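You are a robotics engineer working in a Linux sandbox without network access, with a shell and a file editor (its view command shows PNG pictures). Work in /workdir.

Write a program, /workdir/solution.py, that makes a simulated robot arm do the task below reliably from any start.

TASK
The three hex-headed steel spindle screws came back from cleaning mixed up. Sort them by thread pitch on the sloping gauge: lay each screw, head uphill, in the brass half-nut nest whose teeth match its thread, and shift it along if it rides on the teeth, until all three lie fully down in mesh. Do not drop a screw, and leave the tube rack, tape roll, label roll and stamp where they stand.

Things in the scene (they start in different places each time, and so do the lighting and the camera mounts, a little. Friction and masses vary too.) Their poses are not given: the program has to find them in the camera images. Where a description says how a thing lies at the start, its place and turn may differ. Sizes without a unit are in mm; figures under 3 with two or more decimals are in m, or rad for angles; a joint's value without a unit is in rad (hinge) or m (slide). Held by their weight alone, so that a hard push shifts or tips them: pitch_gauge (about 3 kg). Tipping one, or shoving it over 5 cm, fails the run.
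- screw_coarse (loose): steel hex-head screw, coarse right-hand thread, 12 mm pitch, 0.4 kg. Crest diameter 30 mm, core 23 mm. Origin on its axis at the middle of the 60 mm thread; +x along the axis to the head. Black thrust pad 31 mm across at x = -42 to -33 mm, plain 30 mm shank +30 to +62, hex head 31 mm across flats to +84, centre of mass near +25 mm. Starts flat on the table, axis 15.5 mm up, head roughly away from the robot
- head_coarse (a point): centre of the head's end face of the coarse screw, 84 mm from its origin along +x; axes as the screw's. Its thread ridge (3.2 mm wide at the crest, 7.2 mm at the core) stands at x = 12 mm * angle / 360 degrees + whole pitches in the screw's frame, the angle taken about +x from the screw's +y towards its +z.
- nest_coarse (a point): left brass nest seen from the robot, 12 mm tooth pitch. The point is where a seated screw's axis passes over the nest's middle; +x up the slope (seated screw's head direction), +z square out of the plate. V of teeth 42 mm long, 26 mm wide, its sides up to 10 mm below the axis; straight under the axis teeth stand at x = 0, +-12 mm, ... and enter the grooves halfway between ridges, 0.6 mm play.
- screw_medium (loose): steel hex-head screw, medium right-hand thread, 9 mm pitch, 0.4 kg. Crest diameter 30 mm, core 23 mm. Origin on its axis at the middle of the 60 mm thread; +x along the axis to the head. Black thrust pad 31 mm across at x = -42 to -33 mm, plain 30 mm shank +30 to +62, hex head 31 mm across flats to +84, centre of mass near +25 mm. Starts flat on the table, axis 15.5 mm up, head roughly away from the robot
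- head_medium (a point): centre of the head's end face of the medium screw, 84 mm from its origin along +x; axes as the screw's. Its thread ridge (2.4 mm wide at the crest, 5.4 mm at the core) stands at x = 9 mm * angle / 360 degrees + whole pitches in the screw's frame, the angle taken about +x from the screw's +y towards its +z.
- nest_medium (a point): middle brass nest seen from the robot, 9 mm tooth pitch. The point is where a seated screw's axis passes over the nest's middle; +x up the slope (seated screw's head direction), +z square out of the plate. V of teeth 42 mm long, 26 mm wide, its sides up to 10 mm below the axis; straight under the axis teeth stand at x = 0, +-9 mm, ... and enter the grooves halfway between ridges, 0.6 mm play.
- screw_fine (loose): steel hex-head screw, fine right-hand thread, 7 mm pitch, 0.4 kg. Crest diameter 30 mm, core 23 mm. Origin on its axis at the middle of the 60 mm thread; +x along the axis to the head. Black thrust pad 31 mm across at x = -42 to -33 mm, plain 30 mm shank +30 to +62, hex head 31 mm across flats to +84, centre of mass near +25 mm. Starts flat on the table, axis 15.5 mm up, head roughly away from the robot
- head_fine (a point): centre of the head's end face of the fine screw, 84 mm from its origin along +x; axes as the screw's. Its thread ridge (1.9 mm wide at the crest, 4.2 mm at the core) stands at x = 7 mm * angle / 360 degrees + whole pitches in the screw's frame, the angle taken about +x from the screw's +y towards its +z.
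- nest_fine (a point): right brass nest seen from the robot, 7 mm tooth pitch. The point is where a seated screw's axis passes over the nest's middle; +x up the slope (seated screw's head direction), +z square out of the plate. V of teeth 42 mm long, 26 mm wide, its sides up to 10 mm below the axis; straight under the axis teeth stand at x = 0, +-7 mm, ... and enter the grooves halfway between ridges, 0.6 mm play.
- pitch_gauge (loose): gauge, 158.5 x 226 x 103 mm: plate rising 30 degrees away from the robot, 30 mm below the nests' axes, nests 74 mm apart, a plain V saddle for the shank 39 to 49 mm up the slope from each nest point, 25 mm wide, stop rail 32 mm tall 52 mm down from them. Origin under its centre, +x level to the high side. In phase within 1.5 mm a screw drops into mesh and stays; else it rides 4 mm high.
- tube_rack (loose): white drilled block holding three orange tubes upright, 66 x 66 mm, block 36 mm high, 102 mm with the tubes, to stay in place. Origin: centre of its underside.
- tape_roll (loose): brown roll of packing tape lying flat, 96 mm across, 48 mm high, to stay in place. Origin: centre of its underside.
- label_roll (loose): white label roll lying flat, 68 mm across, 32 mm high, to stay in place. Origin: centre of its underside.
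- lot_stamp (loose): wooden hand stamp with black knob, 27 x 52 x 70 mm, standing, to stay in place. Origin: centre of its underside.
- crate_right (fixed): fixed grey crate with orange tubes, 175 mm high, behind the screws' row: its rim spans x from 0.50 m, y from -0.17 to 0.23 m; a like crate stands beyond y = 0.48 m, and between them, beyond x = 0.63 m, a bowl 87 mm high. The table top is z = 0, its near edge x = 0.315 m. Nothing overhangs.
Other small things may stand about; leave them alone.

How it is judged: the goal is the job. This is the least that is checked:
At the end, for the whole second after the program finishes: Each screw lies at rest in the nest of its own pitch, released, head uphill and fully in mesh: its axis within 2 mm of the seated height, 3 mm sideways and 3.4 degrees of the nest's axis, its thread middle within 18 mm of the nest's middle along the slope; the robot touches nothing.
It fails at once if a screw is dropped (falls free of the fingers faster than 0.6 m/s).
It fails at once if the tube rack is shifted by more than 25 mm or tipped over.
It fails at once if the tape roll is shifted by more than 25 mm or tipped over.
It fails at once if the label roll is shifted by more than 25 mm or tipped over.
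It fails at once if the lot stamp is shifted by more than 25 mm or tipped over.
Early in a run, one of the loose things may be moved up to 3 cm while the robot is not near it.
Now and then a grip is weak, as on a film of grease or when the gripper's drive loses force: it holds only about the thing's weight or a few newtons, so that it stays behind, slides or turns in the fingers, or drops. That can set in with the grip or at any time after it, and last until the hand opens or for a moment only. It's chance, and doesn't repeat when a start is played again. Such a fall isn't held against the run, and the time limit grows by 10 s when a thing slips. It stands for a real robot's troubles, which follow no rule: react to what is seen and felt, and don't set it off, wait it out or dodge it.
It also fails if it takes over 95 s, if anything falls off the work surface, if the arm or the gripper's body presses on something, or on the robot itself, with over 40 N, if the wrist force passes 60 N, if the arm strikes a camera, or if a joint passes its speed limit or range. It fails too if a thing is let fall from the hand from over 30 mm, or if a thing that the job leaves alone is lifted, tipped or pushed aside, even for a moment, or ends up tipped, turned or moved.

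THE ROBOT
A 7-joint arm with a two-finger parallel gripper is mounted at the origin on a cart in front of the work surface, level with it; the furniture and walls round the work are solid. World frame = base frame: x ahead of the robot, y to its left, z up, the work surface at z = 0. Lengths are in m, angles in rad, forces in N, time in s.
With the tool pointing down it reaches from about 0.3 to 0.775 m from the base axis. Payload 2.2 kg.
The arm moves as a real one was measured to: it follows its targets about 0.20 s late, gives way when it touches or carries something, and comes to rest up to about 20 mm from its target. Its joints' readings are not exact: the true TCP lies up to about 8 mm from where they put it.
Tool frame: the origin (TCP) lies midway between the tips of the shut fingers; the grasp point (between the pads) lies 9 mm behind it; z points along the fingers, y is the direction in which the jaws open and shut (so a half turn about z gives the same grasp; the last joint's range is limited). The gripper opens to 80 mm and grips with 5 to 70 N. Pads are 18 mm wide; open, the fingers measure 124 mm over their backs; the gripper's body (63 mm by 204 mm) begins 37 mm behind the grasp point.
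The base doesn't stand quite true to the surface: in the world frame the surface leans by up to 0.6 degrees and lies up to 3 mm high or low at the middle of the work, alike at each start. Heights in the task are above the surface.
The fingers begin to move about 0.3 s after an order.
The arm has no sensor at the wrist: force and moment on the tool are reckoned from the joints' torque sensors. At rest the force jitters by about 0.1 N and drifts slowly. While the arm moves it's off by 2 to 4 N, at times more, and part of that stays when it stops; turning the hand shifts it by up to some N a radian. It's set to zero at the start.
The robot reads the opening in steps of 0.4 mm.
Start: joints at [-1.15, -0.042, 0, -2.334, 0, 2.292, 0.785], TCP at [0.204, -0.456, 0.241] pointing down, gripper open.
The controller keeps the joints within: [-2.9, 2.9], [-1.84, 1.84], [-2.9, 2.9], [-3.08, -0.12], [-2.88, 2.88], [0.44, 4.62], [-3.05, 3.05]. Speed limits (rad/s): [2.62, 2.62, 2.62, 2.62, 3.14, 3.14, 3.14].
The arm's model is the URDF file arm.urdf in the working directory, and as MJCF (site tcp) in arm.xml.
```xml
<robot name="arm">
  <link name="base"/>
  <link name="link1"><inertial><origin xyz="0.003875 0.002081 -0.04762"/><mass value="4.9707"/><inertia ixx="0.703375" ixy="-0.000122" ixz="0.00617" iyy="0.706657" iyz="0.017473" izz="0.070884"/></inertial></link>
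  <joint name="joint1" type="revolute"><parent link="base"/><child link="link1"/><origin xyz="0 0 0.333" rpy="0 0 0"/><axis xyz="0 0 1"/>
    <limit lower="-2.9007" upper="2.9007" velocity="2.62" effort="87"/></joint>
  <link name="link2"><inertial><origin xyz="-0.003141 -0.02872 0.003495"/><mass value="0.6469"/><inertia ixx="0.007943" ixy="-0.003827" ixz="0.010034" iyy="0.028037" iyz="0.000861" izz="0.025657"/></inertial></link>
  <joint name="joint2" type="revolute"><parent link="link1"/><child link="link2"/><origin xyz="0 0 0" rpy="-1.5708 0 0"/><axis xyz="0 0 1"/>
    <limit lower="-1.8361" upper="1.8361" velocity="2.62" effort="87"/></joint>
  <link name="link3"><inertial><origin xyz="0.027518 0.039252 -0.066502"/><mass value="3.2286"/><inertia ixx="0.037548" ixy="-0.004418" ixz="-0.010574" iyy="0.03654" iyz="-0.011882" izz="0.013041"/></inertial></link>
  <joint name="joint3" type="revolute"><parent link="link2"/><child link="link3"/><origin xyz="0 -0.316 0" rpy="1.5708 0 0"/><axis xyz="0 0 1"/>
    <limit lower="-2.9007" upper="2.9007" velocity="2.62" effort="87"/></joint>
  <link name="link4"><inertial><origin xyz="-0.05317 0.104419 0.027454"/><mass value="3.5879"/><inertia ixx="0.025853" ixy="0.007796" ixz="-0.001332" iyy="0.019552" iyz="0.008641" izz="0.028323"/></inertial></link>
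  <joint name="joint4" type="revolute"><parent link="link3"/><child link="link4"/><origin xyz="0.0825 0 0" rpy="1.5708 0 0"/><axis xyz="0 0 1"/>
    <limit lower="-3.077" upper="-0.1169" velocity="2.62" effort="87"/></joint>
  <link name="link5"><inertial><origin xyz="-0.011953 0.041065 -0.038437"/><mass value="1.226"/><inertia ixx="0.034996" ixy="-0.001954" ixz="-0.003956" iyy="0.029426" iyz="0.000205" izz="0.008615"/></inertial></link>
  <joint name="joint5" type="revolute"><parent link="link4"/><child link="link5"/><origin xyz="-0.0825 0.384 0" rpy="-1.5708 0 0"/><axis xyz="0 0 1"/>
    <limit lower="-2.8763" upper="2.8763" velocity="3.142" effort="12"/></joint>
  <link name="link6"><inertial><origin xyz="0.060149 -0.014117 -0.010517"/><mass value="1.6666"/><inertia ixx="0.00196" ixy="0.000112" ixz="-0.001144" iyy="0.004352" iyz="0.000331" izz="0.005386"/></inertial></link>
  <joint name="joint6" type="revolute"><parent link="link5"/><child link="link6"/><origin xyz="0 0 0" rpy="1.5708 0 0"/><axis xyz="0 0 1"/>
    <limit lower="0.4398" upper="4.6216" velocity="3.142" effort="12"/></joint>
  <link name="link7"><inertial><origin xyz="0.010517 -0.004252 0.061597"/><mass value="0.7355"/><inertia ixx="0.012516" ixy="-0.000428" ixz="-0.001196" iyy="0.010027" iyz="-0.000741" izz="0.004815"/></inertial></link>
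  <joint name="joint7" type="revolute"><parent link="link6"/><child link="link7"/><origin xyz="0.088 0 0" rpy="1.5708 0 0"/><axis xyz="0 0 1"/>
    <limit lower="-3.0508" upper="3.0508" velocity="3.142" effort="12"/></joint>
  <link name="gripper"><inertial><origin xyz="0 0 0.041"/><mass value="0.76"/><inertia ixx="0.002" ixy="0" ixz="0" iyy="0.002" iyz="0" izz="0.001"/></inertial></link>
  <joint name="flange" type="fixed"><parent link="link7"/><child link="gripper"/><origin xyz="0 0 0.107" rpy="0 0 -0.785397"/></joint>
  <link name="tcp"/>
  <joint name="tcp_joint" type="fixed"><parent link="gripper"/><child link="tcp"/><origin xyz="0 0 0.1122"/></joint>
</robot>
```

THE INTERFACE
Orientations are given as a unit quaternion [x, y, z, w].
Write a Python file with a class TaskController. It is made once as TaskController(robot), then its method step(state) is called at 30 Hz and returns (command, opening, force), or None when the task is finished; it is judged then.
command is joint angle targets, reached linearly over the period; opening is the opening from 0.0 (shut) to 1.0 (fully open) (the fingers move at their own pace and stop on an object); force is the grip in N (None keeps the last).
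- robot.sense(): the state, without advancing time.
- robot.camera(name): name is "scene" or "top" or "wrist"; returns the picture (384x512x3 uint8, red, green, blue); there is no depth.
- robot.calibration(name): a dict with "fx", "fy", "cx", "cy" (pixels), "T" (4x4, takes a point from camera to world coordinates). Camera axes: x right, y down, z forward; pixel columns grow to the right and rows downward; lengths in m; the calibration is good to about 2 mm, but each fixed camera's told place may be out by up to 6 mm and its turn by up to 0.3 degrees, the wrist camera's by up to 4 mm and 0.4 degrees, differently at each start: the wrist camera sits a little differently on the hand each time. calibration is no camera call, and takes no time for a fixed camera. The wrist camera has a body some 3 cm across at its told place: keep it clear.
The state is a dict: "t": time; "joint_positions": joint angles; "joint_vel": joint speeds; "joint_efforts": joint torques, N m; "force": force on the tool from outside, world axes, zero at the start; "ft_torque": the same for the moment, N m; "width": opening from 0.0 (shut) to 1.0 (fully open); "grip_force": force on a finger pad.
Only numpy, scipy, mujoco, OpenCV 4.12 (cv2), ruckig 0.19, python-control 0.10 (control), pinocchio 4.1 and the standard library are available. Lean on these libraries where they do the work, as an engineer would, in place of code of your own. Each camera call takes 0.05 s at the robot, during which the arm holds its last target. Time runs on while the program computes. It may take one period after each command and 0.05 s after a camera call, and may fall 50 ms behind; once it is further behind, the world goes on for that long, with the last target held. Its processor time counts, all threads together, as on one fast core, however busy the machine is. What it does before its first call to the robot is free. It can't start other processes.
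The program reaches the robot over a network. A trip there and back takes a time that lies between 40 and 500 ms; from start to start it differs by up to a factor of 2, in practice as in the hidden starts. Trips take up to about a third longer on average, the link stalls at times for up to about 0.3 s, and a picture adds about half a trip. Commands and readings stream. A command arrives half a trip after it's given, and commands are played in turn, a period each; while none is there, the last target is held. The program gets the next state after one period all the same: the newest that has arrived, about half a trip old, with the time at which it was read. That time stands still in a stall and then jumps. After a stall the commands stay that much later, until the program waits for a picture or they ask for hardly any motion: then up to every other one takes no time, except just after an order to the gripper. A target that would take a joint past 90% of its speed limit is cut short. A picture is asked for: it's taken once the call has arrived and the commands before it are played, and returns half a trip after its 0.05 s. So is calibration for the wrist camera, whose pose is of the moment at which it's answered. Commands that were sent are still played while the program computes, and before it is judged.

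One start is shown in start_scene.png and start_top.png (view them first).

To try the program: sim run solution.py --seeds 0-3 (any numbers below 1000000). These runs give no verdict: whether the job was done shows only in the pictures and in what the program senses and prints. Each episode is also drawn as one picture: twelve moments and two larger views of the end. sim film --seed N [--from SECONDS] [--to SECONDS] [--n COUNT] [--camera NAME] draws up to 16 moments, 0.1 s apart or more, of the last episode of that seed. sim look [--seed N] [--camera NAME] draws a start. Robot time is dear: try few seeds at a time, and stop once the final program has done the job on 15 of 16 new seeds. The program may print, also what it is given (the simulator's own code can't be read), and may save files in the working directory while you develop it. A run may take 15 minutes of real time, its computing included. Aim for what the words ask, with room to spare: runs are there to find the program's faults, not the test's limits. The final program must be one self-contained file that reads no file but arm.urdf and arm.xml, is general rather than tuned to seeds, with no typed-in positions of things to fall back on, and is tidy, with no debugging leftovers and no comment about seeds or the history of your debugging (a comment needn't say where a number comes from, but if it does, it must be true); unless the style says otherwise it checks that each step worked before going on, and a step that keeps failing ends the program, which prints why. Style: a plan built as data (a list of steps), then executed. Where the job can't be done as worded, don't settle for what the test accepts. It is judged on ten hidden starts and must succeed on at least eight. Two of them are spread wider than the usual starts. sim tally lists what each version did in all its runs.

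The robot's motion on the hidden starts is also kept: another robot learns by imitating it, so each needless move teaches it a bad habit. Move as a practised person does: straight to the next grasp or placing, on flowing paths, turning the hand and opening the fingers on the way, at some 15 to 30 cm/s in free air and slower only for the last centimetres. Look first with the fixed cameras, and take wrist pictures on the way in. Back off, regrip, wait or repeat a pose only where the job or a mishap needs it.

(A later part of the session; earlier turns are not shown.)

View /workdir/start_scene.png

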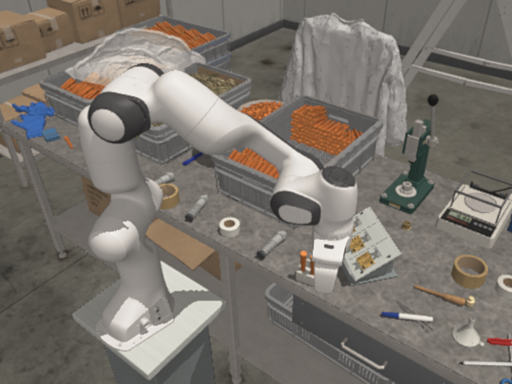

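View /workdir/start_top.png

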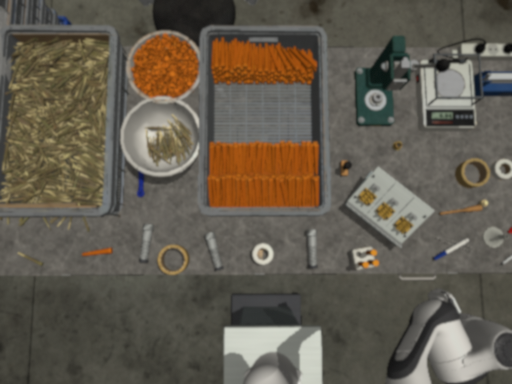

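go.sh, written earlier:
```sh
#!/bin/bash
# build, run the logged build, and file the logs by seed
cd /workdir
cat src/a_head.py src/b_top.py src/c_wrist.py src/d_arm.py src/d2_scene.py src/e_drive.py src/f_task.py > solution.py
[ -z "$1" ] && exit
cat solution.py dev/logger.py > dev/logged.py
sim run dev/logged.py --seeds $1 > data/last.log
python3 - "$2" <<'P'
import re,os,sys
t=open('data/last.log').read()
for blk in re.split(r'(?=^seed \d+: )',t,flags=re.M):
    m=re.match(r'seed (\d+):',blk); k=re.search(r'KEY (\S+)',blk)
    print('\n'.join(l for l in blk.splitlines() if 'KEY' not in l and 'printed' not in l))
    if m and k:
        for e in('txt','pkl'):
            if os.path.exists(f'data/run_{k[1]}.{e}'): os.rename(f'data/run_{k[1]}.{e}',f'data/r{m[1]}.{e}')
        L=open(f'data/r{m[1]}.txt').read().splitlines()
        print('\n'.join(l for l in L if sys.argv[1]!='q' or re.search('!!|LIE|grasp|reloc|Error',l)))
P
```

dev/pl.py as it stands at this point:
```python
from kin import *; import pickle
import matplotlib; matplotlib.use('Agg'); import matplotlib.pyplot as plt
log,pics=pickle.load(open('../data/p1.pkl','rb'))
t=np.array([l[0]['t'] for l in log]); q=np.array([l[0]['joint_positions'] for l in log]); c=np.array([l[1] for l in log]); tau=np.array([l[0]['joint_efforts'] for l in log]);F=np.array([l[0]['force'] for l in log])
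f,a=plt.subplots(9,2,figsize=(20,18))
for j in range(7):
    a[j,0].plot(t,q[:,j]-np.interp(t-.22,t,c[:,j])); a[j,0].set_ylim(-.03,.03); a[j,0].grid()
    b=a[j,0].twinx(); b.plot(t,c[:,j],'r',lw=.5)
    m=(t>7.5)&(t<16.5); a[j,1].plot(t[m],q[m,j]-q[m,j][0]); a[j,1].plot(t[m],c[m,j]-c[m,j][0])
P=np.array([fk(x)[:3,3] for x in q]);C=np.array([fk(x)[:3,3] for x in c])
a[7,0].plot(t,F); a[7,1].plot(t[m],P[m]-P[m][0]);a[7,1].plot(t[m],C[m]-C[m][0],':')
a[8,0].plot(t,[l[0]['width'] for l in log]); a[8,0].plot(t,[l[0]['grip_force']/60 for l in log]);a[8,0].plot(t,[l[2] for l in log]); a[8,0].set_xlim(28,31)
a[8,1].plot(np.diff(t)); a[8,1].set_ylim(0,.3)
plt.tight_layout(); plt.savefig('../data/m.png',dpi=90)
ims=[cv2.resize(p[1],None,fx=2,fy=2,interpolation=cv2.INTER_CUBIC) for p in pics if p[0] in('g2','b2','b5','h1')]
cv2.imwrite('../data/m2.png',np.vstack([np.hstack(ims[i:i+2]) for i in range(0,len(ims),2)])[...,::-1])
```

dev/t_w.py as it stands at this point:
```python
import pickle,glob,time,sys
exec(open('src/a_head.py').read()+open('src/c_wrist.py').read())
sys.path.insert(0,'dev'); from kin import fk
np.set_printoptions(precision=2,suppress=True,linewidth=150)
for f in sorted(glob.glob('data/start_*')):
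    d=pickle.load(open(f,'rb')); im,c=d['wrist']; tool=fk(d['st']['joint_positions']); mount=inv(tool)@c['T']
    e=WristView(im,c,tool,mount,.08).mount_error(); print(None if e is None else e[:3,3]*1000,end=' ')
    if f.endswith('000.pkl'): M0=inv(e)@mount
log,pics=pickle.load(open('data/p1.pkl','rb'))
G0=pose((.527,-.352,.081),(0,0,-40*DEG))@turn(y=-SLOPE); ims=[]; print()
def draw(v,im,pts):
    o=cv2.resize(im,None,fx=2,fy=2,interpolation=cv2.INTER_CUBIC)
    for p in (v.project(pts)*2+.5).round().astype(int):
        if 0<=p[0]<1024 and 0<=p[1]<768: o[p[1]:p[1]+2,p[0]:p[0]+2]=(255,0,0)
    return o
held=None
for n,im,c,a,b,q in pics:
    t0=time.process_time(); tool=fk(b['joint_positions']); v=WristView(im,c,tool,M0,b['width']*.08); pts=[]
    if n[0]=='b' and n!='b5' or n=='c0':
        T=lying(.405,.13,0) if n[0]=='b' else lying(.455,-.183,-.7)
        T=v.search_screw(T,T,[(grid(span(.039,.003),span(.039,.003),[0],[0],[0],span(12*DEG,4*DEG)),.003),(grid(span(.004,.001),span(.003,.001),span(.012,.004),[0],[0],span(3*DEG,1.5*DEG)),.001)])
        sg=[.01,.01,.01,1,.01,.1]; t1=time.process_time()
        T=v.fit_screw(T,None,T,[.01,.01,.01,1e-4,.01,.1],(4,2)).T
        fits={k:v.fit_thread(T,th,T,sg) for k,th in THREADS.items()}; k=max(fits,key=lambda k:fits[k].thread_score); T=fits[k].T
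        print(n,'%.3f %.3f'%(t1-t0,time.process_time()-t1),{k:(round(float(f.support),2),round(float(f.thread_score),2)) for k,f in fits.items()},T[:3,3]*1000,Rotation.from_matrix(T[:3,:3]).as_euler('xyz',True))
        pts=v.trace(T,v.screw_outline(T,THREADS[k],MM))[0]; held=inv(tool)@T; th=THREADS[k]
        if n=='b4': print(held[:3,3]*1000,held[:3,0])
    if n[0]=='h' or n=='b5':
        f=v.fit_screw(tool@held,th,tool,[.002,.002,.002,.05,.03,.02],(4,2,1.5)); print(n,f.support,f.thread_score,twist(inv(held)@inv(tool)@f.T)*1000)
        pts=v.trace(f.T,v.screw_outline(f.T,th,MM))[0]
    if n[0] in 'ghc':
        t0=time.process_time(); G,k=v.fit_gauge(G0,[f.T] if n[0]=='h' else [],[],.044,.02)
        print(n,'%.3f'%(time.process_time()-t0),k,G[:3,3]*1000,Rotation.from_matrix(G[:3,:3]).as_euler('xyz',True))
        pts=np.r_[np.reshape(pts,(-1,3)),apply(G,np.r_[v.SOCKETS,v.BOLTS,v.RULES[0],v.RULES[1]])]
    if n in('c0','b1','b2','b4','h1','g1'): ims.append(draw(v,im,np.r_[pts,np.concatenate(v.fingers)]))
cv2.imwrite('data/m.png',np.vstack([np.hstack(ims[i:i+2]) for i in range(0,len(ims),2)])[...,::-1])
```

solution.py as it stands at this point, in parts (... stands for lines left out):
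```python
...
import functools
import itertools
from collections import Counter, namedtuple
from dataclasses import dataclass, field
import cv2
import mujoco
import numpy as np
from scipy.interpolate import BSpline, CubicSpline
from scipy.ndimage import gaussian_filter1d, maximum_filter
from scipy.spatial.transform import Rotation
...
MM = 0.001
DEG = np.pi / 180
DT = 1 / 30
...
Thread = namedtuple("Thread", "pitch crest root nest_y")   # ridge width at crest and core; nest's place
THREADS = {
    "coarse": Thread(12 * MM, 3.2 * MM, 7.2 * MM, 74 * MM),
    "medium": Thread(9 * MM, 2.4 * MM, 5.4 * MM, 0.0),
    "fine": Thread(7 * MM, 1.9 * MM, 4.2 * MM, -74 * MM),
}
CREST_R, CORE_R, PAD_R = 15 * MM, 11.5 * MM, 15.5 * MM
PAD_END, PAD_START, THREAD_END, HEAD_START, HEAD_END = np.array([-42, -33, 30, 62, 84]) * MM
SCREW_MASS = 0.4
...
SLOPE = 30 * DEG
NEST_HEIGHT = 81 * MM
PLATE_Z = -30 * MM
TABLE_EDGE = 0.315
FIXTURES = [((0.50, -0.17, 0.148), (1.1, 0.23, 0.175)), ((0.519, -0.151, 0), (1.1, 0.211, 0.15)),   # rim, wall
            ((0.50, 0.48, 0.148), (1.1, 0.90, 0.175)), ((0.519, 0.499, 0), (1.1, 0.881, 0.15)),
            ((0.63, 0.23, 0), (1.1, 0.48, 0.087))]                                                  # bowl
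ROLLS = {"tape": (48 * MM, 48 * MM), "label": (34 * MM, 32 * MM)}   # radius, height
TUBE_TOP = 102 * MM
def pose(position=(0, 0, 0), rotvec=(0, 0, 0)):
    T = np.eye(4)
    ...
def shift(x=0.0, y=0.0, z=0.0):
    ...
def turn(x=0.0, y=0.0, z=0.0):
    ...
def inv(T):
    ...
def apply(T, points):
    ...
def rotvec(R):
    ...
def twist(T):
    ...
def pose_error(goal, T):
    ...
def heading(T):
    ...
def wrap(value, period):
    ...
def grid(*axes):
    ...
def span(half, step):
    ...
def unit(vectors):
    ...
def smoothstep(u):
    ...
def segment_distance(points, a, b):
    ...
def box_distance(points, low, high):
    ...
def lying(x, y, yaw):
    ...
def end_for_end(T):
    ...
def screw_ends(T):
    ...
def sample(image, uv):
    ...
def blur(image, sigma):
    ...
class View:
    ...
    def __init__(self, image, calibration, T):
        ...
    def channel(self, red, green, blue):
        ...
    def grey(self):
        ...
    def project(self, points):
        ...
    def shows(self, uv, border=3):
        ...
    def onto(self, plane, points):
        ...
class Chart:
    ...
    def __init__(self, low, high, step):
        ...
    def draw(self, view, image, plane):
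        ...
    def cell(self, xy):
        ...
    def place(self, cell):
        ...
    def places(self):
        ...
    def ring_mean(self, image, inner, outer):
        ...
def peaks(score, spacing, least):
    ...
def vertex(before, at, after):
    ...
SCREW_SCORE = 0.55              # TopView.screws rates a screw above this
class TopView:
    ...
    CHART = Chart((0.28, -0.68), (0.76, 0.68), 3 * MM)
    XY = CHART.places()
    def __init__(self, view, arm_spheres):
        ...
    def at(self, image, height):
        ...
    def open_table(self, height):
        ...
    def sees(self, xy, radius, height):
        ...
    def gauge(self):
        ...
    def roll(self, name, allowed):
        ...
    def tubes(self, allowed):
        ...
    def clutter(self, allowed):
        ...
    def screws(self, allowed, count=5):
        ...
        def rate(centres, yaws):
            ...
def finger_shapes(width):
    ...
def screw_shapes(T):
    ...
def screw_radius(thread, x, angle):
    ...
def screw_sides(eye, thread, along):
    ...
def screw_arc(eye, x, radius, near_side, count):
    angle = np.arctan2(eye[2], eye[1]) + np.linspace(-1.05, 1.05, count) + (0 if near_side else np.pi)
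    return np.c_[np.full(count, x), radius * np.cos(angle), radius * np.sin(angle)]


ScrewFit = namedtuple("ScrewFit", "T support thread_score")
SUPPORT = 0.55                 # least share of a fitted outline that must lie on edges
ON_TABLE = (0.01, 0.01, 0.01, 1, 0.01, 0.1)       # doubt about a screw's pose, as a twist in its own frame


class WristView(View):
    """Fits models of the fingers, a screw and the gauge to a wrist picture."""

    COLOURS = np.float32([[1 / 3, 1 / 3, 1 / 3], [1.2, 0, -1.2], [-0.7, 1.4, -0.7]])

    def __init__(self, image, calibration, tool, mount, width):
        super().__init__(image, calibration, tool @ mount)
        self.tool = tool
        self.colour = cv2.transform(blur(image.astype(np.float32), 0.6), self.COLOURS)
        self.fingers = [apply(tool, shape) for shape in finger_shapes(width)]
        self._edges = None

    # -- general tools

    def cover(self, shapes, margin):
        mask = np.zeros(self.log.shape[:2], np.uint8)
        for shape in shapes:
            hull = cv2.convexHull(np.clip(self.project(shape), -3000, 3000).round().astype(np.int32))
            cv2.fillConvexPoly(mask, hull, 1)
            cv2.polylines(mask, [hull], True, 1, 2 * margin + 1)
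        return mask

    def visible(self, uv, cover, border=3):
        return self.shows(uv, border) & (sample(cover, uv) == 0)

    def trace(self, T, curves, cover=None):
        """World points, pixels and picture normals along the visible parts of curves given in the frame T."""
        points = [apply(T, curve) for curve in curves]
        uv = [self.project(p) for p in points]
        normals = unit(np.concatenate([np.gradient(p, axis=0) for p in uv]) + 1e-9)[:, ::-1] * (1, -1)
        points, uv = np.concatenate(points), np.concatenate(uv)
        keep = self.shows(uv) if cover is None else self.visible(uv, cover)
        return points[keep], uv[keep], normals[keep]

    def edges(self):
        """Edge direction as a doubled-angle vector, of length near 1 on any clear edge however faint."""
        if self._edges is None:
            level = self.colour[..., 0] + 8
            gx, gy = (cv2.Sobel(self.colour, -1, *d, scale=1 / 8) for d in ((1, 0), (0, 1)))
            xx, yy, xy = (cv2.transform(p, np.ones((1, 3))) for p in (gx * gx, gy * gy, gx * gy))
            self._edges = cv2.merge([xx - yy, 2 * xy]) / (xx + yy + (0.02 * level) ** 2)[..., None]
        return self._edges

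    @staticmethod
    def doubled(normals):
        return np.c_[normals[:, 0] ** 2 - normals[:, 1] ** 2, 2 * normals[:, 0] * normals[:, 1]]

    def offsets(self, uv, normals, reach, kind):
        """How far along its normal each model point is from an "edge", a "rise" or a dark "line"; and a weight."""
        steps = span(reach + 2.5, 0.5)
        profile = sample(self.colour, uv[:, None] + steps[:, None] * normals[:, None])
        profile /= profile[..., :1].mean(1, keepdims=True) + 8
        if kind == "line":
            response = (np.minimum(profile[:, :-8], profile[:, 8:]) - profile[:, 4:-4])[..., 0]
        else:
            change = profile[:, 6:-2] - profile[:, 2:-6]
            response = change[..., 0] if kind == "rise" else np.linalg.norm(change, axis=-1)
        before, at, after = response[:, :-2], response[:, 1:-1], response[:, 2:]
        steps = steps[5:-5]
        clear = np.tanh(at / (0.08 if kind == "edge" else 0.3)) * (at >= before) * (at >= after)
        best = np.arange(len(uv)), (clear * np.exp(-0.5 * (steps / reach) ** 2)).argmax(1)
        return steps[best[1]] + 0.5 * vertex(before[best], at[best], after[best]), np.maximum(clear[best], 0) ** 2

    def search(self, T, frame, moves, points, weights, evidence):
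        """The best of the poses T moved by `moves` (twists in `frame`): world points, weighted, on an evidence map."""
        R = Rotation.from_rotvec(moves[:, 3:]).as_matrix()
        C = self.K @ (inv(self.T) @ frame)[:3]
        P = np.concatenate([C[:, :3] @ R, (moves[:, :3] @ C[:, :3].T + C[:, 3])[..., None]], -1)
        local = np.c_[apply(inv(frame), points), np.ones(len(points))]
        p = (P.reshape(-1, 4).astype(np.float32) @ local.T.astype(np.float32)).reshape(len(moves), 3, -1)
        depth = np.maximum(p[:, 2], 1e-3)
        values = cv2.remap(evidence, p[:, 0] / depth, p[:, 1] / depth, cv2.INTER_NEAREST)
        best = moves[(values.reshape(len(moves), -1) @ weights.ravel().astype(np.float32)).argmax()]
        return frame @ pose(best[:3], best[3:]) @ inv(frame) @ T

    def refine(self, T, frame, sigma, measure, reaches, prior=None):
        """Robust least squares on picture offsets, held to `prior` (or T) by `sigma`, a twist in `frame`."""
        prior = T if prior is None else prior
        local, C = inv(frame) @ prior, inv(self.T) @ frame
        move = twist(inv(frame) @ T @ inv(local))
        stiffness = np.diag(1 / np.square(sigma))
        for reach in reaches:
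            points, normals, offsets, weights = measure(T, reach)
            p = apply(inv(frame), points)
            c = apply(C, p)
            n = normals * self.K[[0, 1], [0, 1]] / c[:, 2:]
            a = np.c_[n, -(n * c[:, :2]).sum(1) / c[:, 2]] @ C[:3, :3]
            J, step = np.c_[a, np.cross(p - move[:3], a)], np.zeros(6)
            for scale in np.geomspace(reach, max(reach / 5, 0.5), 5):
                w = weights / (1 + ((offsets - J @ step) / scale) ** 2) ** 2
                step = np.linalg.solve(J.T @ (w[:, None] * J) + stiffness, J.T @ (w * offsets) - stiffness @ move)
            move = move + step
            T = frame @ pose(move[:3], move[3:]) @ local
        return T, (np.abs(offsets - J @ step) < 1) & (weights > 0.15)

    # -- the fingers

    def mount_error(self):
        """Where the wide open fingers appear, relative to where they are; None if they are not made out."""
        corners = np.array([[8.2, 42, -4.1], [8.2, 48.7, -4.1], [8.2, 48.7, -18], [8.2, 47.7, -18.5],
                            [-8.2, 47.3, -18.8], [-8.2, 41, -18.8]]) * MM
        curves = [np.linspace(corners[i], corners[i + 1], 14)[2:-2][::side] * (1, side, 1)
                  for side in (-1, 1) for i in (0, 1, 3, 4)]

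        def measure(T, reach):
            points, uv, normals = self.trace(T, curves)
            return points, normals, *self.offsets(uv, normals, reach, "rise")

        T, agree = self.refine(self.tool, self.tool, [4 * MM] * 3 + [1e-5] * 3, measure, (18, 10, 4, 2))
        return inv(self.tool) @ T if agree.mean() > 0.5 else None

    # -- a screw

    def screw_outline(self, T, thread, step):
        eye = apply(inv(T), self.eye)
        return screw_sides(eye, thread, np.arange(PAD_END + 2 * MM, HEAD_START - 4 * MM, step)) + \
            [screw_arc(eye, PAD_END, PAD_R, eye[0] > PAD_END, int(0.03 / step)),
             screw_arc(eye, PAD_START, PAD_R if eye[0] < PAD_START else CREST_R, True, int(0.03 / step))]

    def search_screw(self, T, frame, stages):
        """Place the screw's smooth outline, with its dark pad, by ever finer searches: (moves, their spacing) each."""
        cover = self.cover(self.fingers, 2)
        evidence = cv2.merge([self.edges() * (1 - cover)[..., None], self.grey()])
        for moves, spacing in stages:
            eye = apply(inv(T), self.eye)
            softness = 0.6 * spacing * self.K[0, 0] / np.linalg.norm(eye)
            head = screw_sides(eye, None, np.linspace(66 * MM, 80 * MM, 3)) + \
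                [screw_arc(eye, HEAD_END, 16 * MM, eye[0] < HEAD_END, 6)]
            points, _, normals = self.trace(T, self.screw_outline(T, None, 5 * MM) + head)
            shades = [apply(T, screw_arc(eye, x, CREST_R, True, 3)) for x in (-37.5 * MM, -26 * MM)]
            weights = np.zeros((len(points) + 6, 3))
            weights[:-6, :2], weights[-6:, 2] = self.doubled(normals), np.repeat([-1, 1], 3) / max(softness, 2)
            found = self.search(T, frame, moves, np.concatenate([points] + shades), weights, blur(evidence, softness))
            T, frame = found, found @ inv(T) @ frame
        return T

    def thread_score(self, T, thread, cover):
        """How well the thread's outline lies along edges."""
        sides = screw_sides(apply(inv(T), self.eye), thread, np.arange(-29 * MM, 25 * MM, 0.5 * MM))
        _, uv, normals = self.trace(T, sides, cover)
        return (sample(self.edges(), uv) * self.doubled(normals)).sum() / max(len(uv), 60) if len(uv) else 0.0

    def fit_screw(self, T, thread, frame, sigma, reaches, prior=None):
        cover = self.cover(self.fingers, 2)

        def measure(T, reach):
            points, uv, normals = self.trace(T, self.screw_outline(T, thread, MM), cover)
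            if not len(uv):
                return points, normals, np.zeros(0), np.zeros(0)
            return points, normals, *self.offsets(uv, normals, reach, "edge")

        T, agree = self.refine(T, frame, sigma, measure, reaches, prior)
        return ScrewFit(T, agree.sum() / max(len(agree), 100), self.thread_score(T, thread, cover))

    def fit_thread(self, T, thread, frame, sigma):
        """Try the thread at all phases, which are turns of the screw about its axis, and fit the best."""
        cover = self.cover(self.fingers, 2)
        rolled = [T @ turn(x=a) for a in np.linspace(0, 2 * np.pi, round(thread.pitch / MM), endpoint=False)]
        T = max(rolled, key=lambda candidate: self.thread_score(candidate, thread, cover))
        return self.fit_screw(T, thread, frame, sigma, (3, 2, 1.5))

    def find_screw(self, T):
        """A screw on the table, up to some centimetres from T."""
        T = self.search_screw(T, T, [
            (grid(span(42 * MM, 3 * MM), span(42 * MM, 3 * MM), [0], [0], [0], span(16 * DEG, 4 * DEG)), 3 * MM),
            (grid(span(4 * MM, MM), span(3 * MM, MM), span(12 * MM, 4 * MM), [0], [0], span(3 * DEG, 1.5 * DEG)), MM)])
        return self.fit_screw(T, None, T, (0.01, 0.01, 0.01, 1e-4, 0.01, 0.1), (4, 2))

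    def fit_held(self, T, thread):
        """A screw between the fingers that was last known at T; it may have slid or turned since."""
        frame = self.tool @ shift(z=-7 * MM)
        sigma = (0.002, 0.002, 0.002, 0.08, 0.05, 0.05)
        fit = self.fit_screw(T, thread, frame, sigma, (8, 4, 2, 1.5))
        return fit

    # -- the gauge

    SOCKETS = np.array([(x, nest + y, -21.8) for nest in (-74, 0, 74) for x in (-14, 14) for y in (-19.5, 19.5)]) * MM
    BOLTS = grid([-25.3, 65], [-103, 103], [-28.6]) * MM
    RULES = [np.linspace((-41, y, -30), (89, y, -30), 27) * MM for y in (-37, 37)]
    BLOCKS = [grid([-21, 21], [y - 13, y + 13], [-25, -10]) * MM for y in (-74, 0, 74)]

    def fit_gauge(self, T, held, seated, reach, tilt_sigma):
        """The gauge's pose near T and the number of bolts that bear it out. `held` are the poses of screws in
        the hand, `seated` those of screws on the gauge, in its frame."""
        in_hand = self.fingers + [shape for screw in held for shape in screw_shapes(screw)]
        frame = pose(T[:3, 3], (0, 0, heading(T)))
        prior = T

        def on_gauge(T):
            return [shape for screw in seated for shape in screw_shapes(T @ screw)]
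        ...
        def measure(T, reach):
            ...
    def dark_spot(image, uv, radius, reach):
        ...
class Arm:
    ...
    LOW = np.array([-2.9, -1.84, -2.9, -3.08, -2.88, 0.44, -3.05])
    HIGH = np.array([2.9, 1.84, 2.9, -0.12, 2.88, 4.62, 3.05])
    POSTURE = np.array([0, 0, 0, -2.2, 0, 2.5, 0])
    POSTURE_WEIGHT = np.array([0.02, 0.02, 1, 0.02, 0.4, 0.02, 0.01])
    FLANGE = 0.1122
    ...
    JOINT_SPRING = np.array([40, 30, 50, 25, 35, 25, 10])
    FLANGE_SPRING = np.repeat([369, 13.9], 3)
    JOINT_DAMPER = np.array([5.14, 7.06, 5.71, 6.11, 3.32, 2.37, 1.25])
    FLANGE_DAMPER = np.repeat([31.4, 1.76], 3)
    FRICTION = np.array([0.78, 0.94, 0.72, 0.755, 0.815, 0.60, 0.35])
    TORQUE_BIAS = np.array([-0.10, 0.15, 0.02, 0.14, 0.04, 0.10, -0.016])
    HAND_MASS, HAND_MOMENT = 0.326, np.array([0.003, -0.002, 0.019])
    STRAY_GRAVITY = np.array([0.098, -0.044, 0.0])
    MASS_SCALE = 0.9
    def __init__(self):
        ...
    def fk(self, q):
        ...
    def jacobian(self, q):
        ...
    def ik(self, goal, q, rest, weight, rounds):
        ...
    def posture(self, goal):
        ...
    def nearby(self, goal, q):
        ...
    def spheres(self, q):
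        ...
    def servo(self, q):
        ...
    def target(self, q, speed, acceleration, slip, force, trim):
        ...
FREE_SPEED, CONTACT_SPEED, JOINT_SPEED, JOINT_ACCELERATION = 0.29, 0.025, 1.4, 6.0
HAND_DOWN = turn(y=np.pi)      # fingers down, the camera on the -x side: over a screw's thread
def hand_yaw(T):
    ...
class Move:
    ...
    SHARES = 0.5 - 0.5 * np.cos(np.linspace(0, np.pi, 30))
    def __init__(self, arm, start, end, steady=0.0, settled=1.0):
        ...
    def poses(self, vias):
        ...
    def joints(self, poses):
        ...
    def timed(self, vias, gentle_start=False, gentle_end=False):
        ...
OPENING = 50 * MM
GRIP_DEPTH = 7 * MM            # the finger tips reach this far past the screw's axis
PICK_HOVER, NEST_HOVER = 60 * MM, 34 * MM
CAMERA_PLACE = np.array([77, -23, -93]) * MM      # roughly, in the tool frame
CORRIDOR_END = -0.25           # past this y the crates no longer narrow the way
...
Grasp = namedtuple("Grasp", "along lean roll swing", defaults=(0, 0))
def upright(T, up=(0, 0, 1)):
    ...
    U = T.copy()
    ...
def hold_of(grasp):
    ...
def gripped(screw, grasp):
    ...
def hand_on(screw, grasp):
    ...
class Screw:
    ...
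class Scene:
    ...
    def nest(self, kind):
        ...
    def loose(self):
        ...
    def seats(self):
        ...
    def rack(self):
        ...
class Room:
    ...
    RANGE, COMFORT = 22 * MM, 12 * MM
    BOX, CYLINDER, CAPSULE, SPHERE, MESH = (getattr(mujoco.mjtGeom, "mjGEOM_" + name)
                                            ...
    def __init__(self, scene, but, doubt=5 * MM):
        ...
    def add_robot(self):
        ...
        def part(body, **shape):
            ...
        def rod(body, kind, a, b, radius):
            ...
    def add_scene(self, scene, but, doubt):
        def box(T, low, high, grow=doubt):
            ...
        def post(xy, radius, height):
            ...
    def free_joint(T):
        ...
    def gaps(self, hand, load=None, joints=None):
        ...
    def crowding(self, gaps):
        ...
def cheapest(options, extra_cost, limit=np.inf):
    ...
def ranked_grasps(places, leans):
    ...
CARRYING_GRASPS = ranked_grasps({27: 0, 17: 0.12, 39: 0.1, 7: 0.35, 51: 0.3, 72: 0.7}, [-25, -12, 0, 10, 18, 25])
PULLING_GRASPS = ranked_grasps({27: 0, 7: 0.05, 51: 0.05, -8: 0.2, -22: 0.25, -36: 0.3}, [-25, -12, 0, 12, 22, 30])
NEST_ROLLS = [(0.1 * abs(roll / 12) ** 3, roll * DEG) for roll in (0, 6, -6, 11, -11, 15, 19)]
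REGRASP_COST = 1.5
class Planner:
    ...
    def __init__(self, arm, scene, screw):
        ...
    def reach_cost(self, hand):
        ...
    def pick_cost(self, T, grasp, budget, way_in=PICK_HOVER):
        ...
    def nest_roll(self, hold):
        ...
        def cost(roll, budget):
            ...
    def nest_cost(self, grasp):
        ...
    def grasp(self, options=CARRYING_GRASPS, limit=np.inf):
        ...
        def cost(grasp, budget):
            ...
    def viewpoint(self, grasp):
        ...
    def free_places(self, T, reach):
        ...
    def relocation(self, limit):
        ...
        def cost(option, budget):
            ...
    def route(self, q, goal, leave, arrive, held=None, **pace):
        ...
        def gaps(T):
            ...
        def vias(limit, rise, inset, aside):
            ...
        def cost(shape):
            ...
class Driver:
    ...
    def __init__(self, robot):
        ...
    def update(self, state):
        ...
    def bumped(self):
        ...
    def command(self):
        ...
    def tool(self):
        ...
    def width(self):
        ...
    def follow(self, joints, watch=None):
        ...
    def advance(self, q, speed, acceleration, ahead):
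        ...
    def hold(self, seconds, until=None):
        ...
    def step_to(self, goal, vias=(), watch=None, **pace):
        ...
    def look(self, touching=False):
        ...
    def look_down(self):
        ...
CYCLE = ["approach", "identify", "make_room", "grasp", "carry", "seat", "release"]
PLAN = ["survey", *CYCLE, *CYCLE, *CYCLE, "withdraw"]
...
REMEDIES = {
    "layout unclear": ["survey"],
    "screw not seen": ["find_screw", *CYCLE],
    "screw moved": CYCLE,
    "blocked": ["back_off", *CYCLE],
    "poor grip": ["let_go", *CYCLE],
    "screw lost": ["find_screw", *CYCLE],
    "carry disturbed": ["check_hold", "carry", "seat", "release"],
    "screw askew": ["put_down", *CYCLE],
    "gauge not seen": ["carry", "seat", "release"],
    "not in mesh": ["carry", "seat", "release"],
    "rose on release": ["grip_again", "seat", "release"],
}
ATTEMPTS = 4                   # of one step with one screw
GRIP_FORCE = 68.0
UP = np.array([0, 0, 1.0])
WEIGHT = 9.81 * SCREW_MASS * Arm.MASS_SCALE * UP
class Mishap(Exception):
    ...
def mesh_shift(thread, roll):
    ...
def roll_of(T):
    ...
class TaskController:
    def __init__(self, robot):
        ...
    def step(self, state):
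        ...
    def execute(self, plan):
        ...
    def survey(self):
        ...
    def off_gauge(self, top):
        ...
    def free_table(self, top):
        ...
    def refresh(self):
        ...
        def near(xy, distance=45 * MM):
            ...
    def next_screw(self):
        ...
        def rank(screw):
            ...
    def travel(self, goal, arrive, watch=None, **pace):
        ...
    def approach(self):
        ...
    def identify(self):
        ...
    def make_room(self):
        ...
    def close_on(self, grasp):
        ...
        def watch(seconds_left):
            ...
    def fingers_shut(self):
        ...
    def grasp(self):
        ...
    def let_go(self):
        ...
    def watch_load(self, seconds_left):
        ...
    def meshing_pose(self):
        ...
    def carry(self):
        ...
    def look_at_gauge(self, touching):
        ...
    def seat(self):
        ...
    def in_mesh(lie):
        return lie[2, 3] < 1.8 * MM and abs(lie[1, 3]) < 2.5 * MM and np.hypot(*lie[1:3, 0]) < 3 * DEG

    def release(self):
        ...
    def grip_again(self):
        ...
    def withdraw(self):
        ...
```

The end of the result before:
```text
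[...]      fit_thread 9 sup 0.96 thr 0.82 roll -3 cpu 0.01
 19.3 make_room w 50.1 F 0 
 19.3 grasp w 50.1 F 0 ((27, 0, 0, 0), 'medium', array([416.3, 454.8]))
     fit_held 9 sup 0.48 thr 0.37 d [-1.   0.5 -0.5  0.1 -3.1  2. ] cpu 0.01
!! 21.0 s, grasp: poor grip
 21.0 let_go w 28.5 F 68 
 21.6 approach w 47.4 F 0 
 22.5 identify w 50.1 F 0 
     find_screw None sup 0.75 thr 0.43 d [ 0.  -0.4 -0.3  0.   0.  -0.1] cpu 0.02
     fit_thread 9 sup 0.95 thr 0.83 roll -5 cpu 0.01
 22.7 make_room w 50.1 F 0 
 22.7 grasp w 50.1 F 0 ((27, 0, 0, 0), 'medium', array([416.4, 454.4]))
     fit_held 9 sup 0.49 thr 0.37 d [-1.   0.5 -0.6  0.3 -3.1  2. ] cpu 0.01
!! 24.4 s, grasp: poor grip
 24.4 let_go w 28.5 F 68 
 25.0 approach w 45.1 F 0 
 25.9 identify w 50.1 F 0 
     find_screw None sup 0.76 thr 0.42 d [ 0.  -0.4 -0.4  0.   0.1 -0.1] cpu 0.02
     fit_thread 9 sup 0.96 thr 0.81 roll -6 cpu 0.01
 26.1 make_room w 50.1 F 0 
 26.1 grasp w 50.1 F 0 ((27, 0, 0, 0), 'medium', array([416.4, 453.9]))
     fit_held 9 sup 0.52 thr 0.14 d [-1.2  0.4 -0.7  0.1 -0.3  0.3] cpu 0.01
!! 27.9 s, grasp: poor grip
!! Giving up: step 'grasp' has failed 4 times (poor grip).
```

```bash
cd /workdir; cat > dev/show.py <<'E'
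import pickle,sys
exec(open('solution.py').read())
def overlay(rec,S=2):
    v=WristView(*rec['args']); o=cv2.resize(rec['args'][0],None,fx=S,fy=S,interpolation=cv2.INTER_CUBIC); pts=[np.zeros((0,3))]
    F=[f for f in rec['fits'] if f[0]!='gauge']
    if F:
        f=max(F,key=lambda f:(f[2] is not None,f[3][2])); T=f[3][0]; pts.append(v.trace(T,v.screw_outline(T,f[2] and Thread(*f[2]),MM))[0])
    for f in rec['fits']:
        if f[0]=='gauge': pts.append(apply(f[3][0],np.r_[v.SOCKETS,v.BOLTS,v.RULES[0],v.RULES[1]]))
    for p in (v.project(np.concatenate(pts))*S+(S-1)/2).round().astype(int):
        if 0<=p[0]<512*S and 0<=p[1]<384*S: o[p[1]:p[1]+2,p[0]:p[0]+2]=(255,0,0)
    cv2.putText(o,'%.1f %s'%(rec['t'],rec['step']),(5,22),0,.8,(255,255,0),2); return o
if __name__=='__main__':
    ims=[]
    for a in sys.argv[1:]:
        s,*ts=a.split(':'); L=pickle.load(open(f'data/r{s}.pkl','rb'))['pics']
        ims+=[overlay(min(L,key=lambda r:abs(r['t']-float(t)))) for t in ts] if ts else [overlay(r) for r in L[1:]]
    n=2 if len(ims)<=4 else 3 if len(ims)<=9 else 4; ims+=[ims[0]*0]*(-len(ims)%n)
    m=np.vstack([np.hstack(ims[i:i+n]) for i in range(0,len(ims),n)]); k=2048/m.shape[1]
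    cv2.imwrite('data/m.png',cv2.resize(m,None,fx=k,fy=k,interpolation=cv2.INTER_AREA)[...,::-1])
E
python3 dev/show.py 0:11.3:16:17.6:21
```

View /workdir/data/m.png

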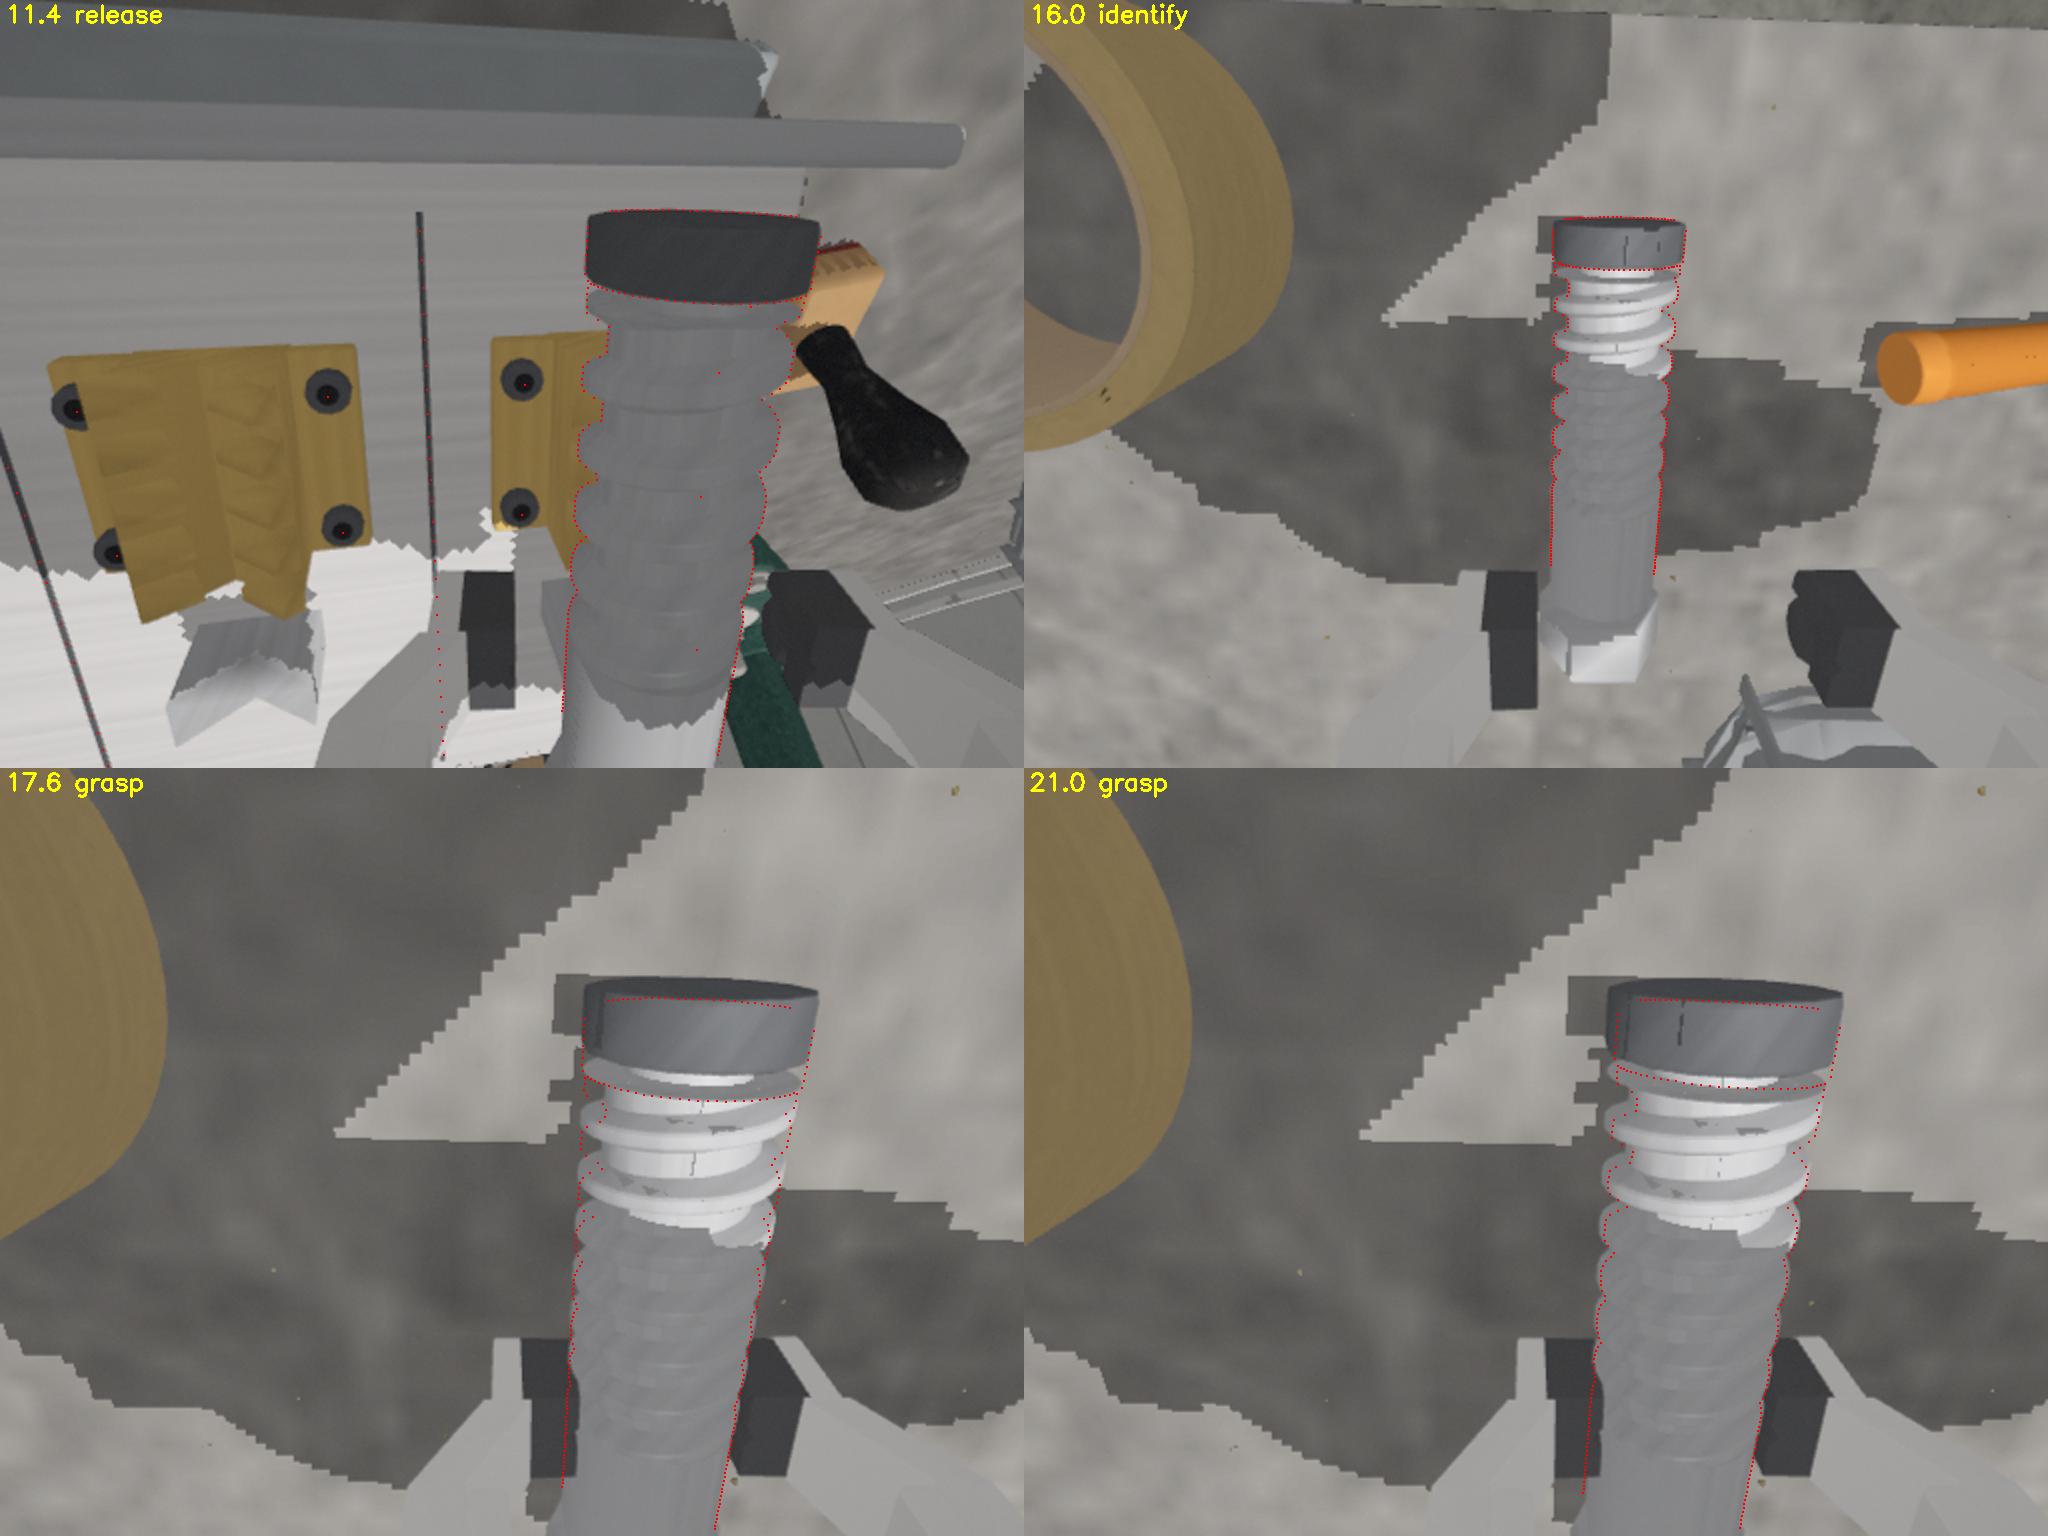

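```bash
cd /workdir; python3 - <<'E'
s=open('src/c_wrist.py').read()
a=s.index("    def fit_held("); b=s.index("    # -- the gauge")
s=s[:a]+'''    def fit_held(self, T, thread):
        """A screw between the fingers, last known at T. The search widens while the fit is poor."""
        frame = self.tool @ shift(z=-7 * MM)
        sigma = (0.002, 0.002, 0.002, 0.08, 0.05, 0.05)
        near = grid(span(6 * MM, MM), span(2 * MM, MM), span(3 * MM, 1.5 * MM), [0], span(4 * DEG, 2 * DEG),
                    span(3 * DEG, 1.5 * DEG)), MM
        wide = grid(span(45 * MM, 3 * MM), [0], span(12 * MM, 3 * MM), [0], span(90 * DEG, 5 * DEG),
                    span(8 * DEG, 8 * DEG)), 3 * MM
        fits = [self.fit_screw(T, thread, frame, sigma, (4, 2, 1.5))]
        for stages in ([near], [wide, near, near]):
            if max(fit.support for fit in fits) < 0.8:
                found = self.search_screw(T, frame, stages)
                fits.append(self.fit_screw(found, thread, frame, sigma, (5, 3, 2, 1.5)))
                if thread and fits[-1].support < 0.8:
                    fits.append(self.fit_thread(fits[-1].T, thread, frame, sigma))
        return max(fits, key=lambda fit: fit.support)

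'''+s[b:]
open('src/c_wrist.py','w').write(s)
s=open('src/f_task.py').read()
s=s.replace("lie[2, 3] < 1.8 * MM","lie[2, 3] < 0.3 * MM")
open('src/f_task.py','w').write(s)
E
dev/go.sh; cat > dev/replay.py <<'E'
import pickle,sys,time
exec(open('solution.py').read()); np.set_printoptions(precision=1,suppress=True,linewidth=200)
for s in sys.argv[1:]:
  for rec in pickle.load(open(f'data/r{s}.pkl','rb'))['pics']:
    for n,T,th,r in rec['fits']:
      if n=='fit_held':
        v=WristView(*rec['args']); t=time.process_time(); f=v.fit_held(T,th and Thread(*th)); G=v.tool@shift(z=-.007)
        print(s,'%.1f'%rec['t'],rec['step'],'old %.2f %.2f new %.2f %.2f'%(r[1],r[2],f.support,f.thread_score),twist(inv(G)@f.T@inv(T)@G)*[1e3,1e3,1e3,57,57,57],'%.2f'%(time.process_time()-t))
E
python3 dev/replay.py 0; dev/go.sh 0-1
```

```text
0 5.7 grasp old 0.93 0.85 new 0.92 0.85 [ 1.8  0.4 -0.8 -2.6 -0.1  0.5] 0.09
0 9.3 seat old 0.88 0.74 new 0.88 0.74 [ 0.1 -0.1 -0.  -0.1 -0.2  0. ] 0.06
0 10.6 seat old 0.91 0.84 new 0.90 0.84 [-0.   0.1  0.2 -0.3 -0.3 -0.1] 0.06
0 11.4 release old 0.89 0.78 new 0.89 0.78 [ 0.3  0.1 -0.1 -1.  -0.4  0.2] 0.05
0 17.6 grasp old 0.53 0.10 new 0.83 0.79 [ 2.2  0.4 -0.4 -2.5  0.   0.3] 0.14
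0 21.0 grasp old 0.48 0.37 new 0.93 0.84 [ 2.1  0.2 -1.5  0.5 -0.1  0.3] 0.13
0 24.4 grasp old 0.49 0.37 new 0.94 0.85 [ 2.   0.2 -1.3  1.3  0.   0.3] 0.14
0 27.9 grasp old 0.52 0.14 new 0.94 0.84 [ 2.3  0.3 -1.2  1.9  0.   0.2] 0.11

seed 0: ran (27.88 s, 1.01 s of it while the program computed)
  peaks (forces smoothed over 0.04 s; joint_speed as a share of its limit): {'wrist_N': 6.69, 'joint_speed': 0.47}
  0.0 survey w 79.8 F 0 
  0.2 approach w 79.8 F 0 
  3.9 identify w 50.1 F 0 
     find_screw None sup 0.75 thr 0.36 d [ 2.9 -4.6  0.3  0.  -0.9  4.2] cpu 0.04
     fit_thread 12 sup 0.97 thr 0.83 roll -18 cpu 0.02
     fit_thread 9 sup 0.73 thr 0.28 roll 163 cpu 0.01
     fit_thread 7 sup 0.73 thr 0.29 roll -161 cpu 0.01
  4.1 make_room w 50.1 F 0 
  4.1 grasp w 50.1 F 0 ((27, 0, 0, 0), 'coarse', array([404.6, 129.5]))
     fit_held 12 sup 0.93 thr 0.86 d [ 1.8  0.4 -0.8 -3.2 -0.1  0.5] cpu 0.03
  5.7 carry w 28.5 F 68 
  9.1 seat w 28.5 F 68 
     fit_held 12 sup 0.89 thr 0.74 d [ 0.1 -0.1  0.   0.4 -0.2  0. ] cpu 0.02
     gauge bolts 6 d [ 5.  -2.4  0.2  0.3 -0.7  0.7] cpu 0.02
     fit_held 12 sup 0.89 thr 0.83 d [-0.   0.1  0.1  0.4 -0.1 -0.1] cpu 0.01
     gauge bolts 4 d [-0.8  0.5  0.1 -0.   0.   0.1] cpu 0.01
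     LIE True [-3.4  0.1 -1.5] ang [0.1 0.1] phase err -0.2 F [-2.1  2.2  5.1]
 10.6 release w 28.5 F 68 
     fit_held 12 sup 0.90 thr 0.80 d [ 0.3  0.3 -0.2 -1.9 -0.5  0.4] cpu 0.01
     gauge bolts 4 d [-0.  -0.   0.   0.1  0.   0. ] cpu 0.00
     LIE True [-3.4  0.5 -1.6] ang [-0.4  0.5] phase err -0.3 F [-1.2 -0.4  2.1]
 11.4 approach w 49.7 F 0 
 15.8 identify w 50.1 F 0 
     find_screw None sup 0.77 thr 0.42 d [ 4.1 -4.8  3.2  0.  -1.1  0. ] cpu 0.03
     fit_thread 9 sup 0.95 thr 0.83 roll -33 cpu 0.01
     fit_thread 7 sup 0.75 thr 0.31 roll -155 cpu 0.01
 16.0 make_room w 50.1 F 0 
 16.0 grasp w 50.1 F 0 ((27, 0, 0, 0), 'medium', array([416.2, 455.5]))
     fit_held 9 sup 0.83 thr 0.79 d [ 2.2  0.4 -0.4 -2.   0.1  0.3] cpu 0.03
 17.7 carry w 28.5 F 68 
 22.0 seat w 28.5 F 68 
     fit_held 9 sup 0.88 thr 0.75 d [ 0.6  0.2  4.4 -2.9 -7.5 -0.8] cpu 0.04
     gauge bolts 6 d [-0.2 -0.5 -0.6 -0.2  0.   0.1] cpu 0.02
     fit_held 9 sup 0.92 thr 0.83 d [-0.2  0.   0.1 -1.1 -0.4 -0.2] cpu 0.01
     gauge bolts 6 d [ 0.1 -0.3 -1.2 -0.3  0.   0. ] cpu 0.01
     LIE True [-3.5  0.2 -1.5] ang [-0.   0.3] phase err -0.6 F [ 1.6 -1.9  3. ]
 23.6 release w 28.5 F 68 
     fit_held 9 sup 0.91 thr 0.83 d [ 0.  -0.3 -0.4 -2.6  0.3 -0.3] cpu 0.01
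     gauge bolts 6 d [-0.4 -0.   0.9 -0.1  0.  -0.1] cpu 0.01
     LIE True [-2.9  0.3 -2.2] ang [-0.  0.] phase err -0.1 F [ 0.3 -1.3  1.8]
 24.3 approach w 49.7 F 0 
 26.3 identify w 50.1 F 0 
     find_screw None sup 0.03 thr 0.05 d [-32.3 -37.3  -3.3   0.    0.    0.4] cpu 0.03
!! 26.5 s, identify: screw not seen
Traceback (most recent call last):
  File "/workdir/dev/logged.py", line 1626, in step
    try: r=super().step(st)
           ~~~~~~~~~~~~^^^^
  File "/workdir/dev/logged.py", line 1305, in step
    return self.driver.command() if next(self.job, "finished") is None else None
                                    ~~~~^^^^^^^^^^^^^^^^^^^^^^
  File "/workdir/dev/logged.py", line 1312, in execute
    yield from getattr(self, name)()
               ~~~~~~~^^^^^^^^^^^^
AttributeError: 'TaskController' object has no attribute 'find_screw'

seed 1: ran (7.98 s, 1.0 s of it while the program computed)
  peaks (forces smoothed over 0.04 s; joint_speed as a share of its limit): {'wrist_N': 31.38, 'joint_speed': 0.41}
seed 0 drawn, picture: /workdir/pics/film_25_0.png
seed 1 drawn, picture: /workdir/pics/film_25_1.png
2 run
  0.0 survey w 79.8 F 0 
  0.2 approach w 79.8 F 0 
  4.3 identify w 50.1 F 0 
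     find_screw None sup 0.73 thr 0.27 d [  9.3 -29.6  -4.8  -0.    0.1   1. ] cpu 0.05
     fit_thread 12 sup 0.81 thr 0.39 roll -21 cpu 0.01
     fit_thread 9 sup 0.71 thr 0.25 roll -172 cpu 0.02
     fit_thread 7 sup 0.72 thr 0.26 roll -99 cpu 0.01
  4.5 make_room w 50.1 F 0 
     reloc None cpu 0.25
  4.5 grasp w 50.1 F 0 ((7, 18, 0, -20), 'coarse', array([548.1, 241.4]))
!! 6.6 s, grasp: blocked
Traceback (most recent call last):
  File "/workdir/dev/logged.py", line 1626, in step
    try: r=super().step(st)
           ~~~~~~~~~~~~^^^^
  File "/workdir/dev/logged.py", line 1305, in step
    return self.driver.command() if next(self.job, "finished") is None else None
                                    ~~~~^^^^^^^^^^^^^^^^^^^^^^
  File "/workdir/dev/logged.py", line 1312, in execute
    yield from getattr(self, name)()
               ~~~~~~~^^^^^^^^^^^^
AttributeError: 'TaskController' object has no attribute 'back_off'
```

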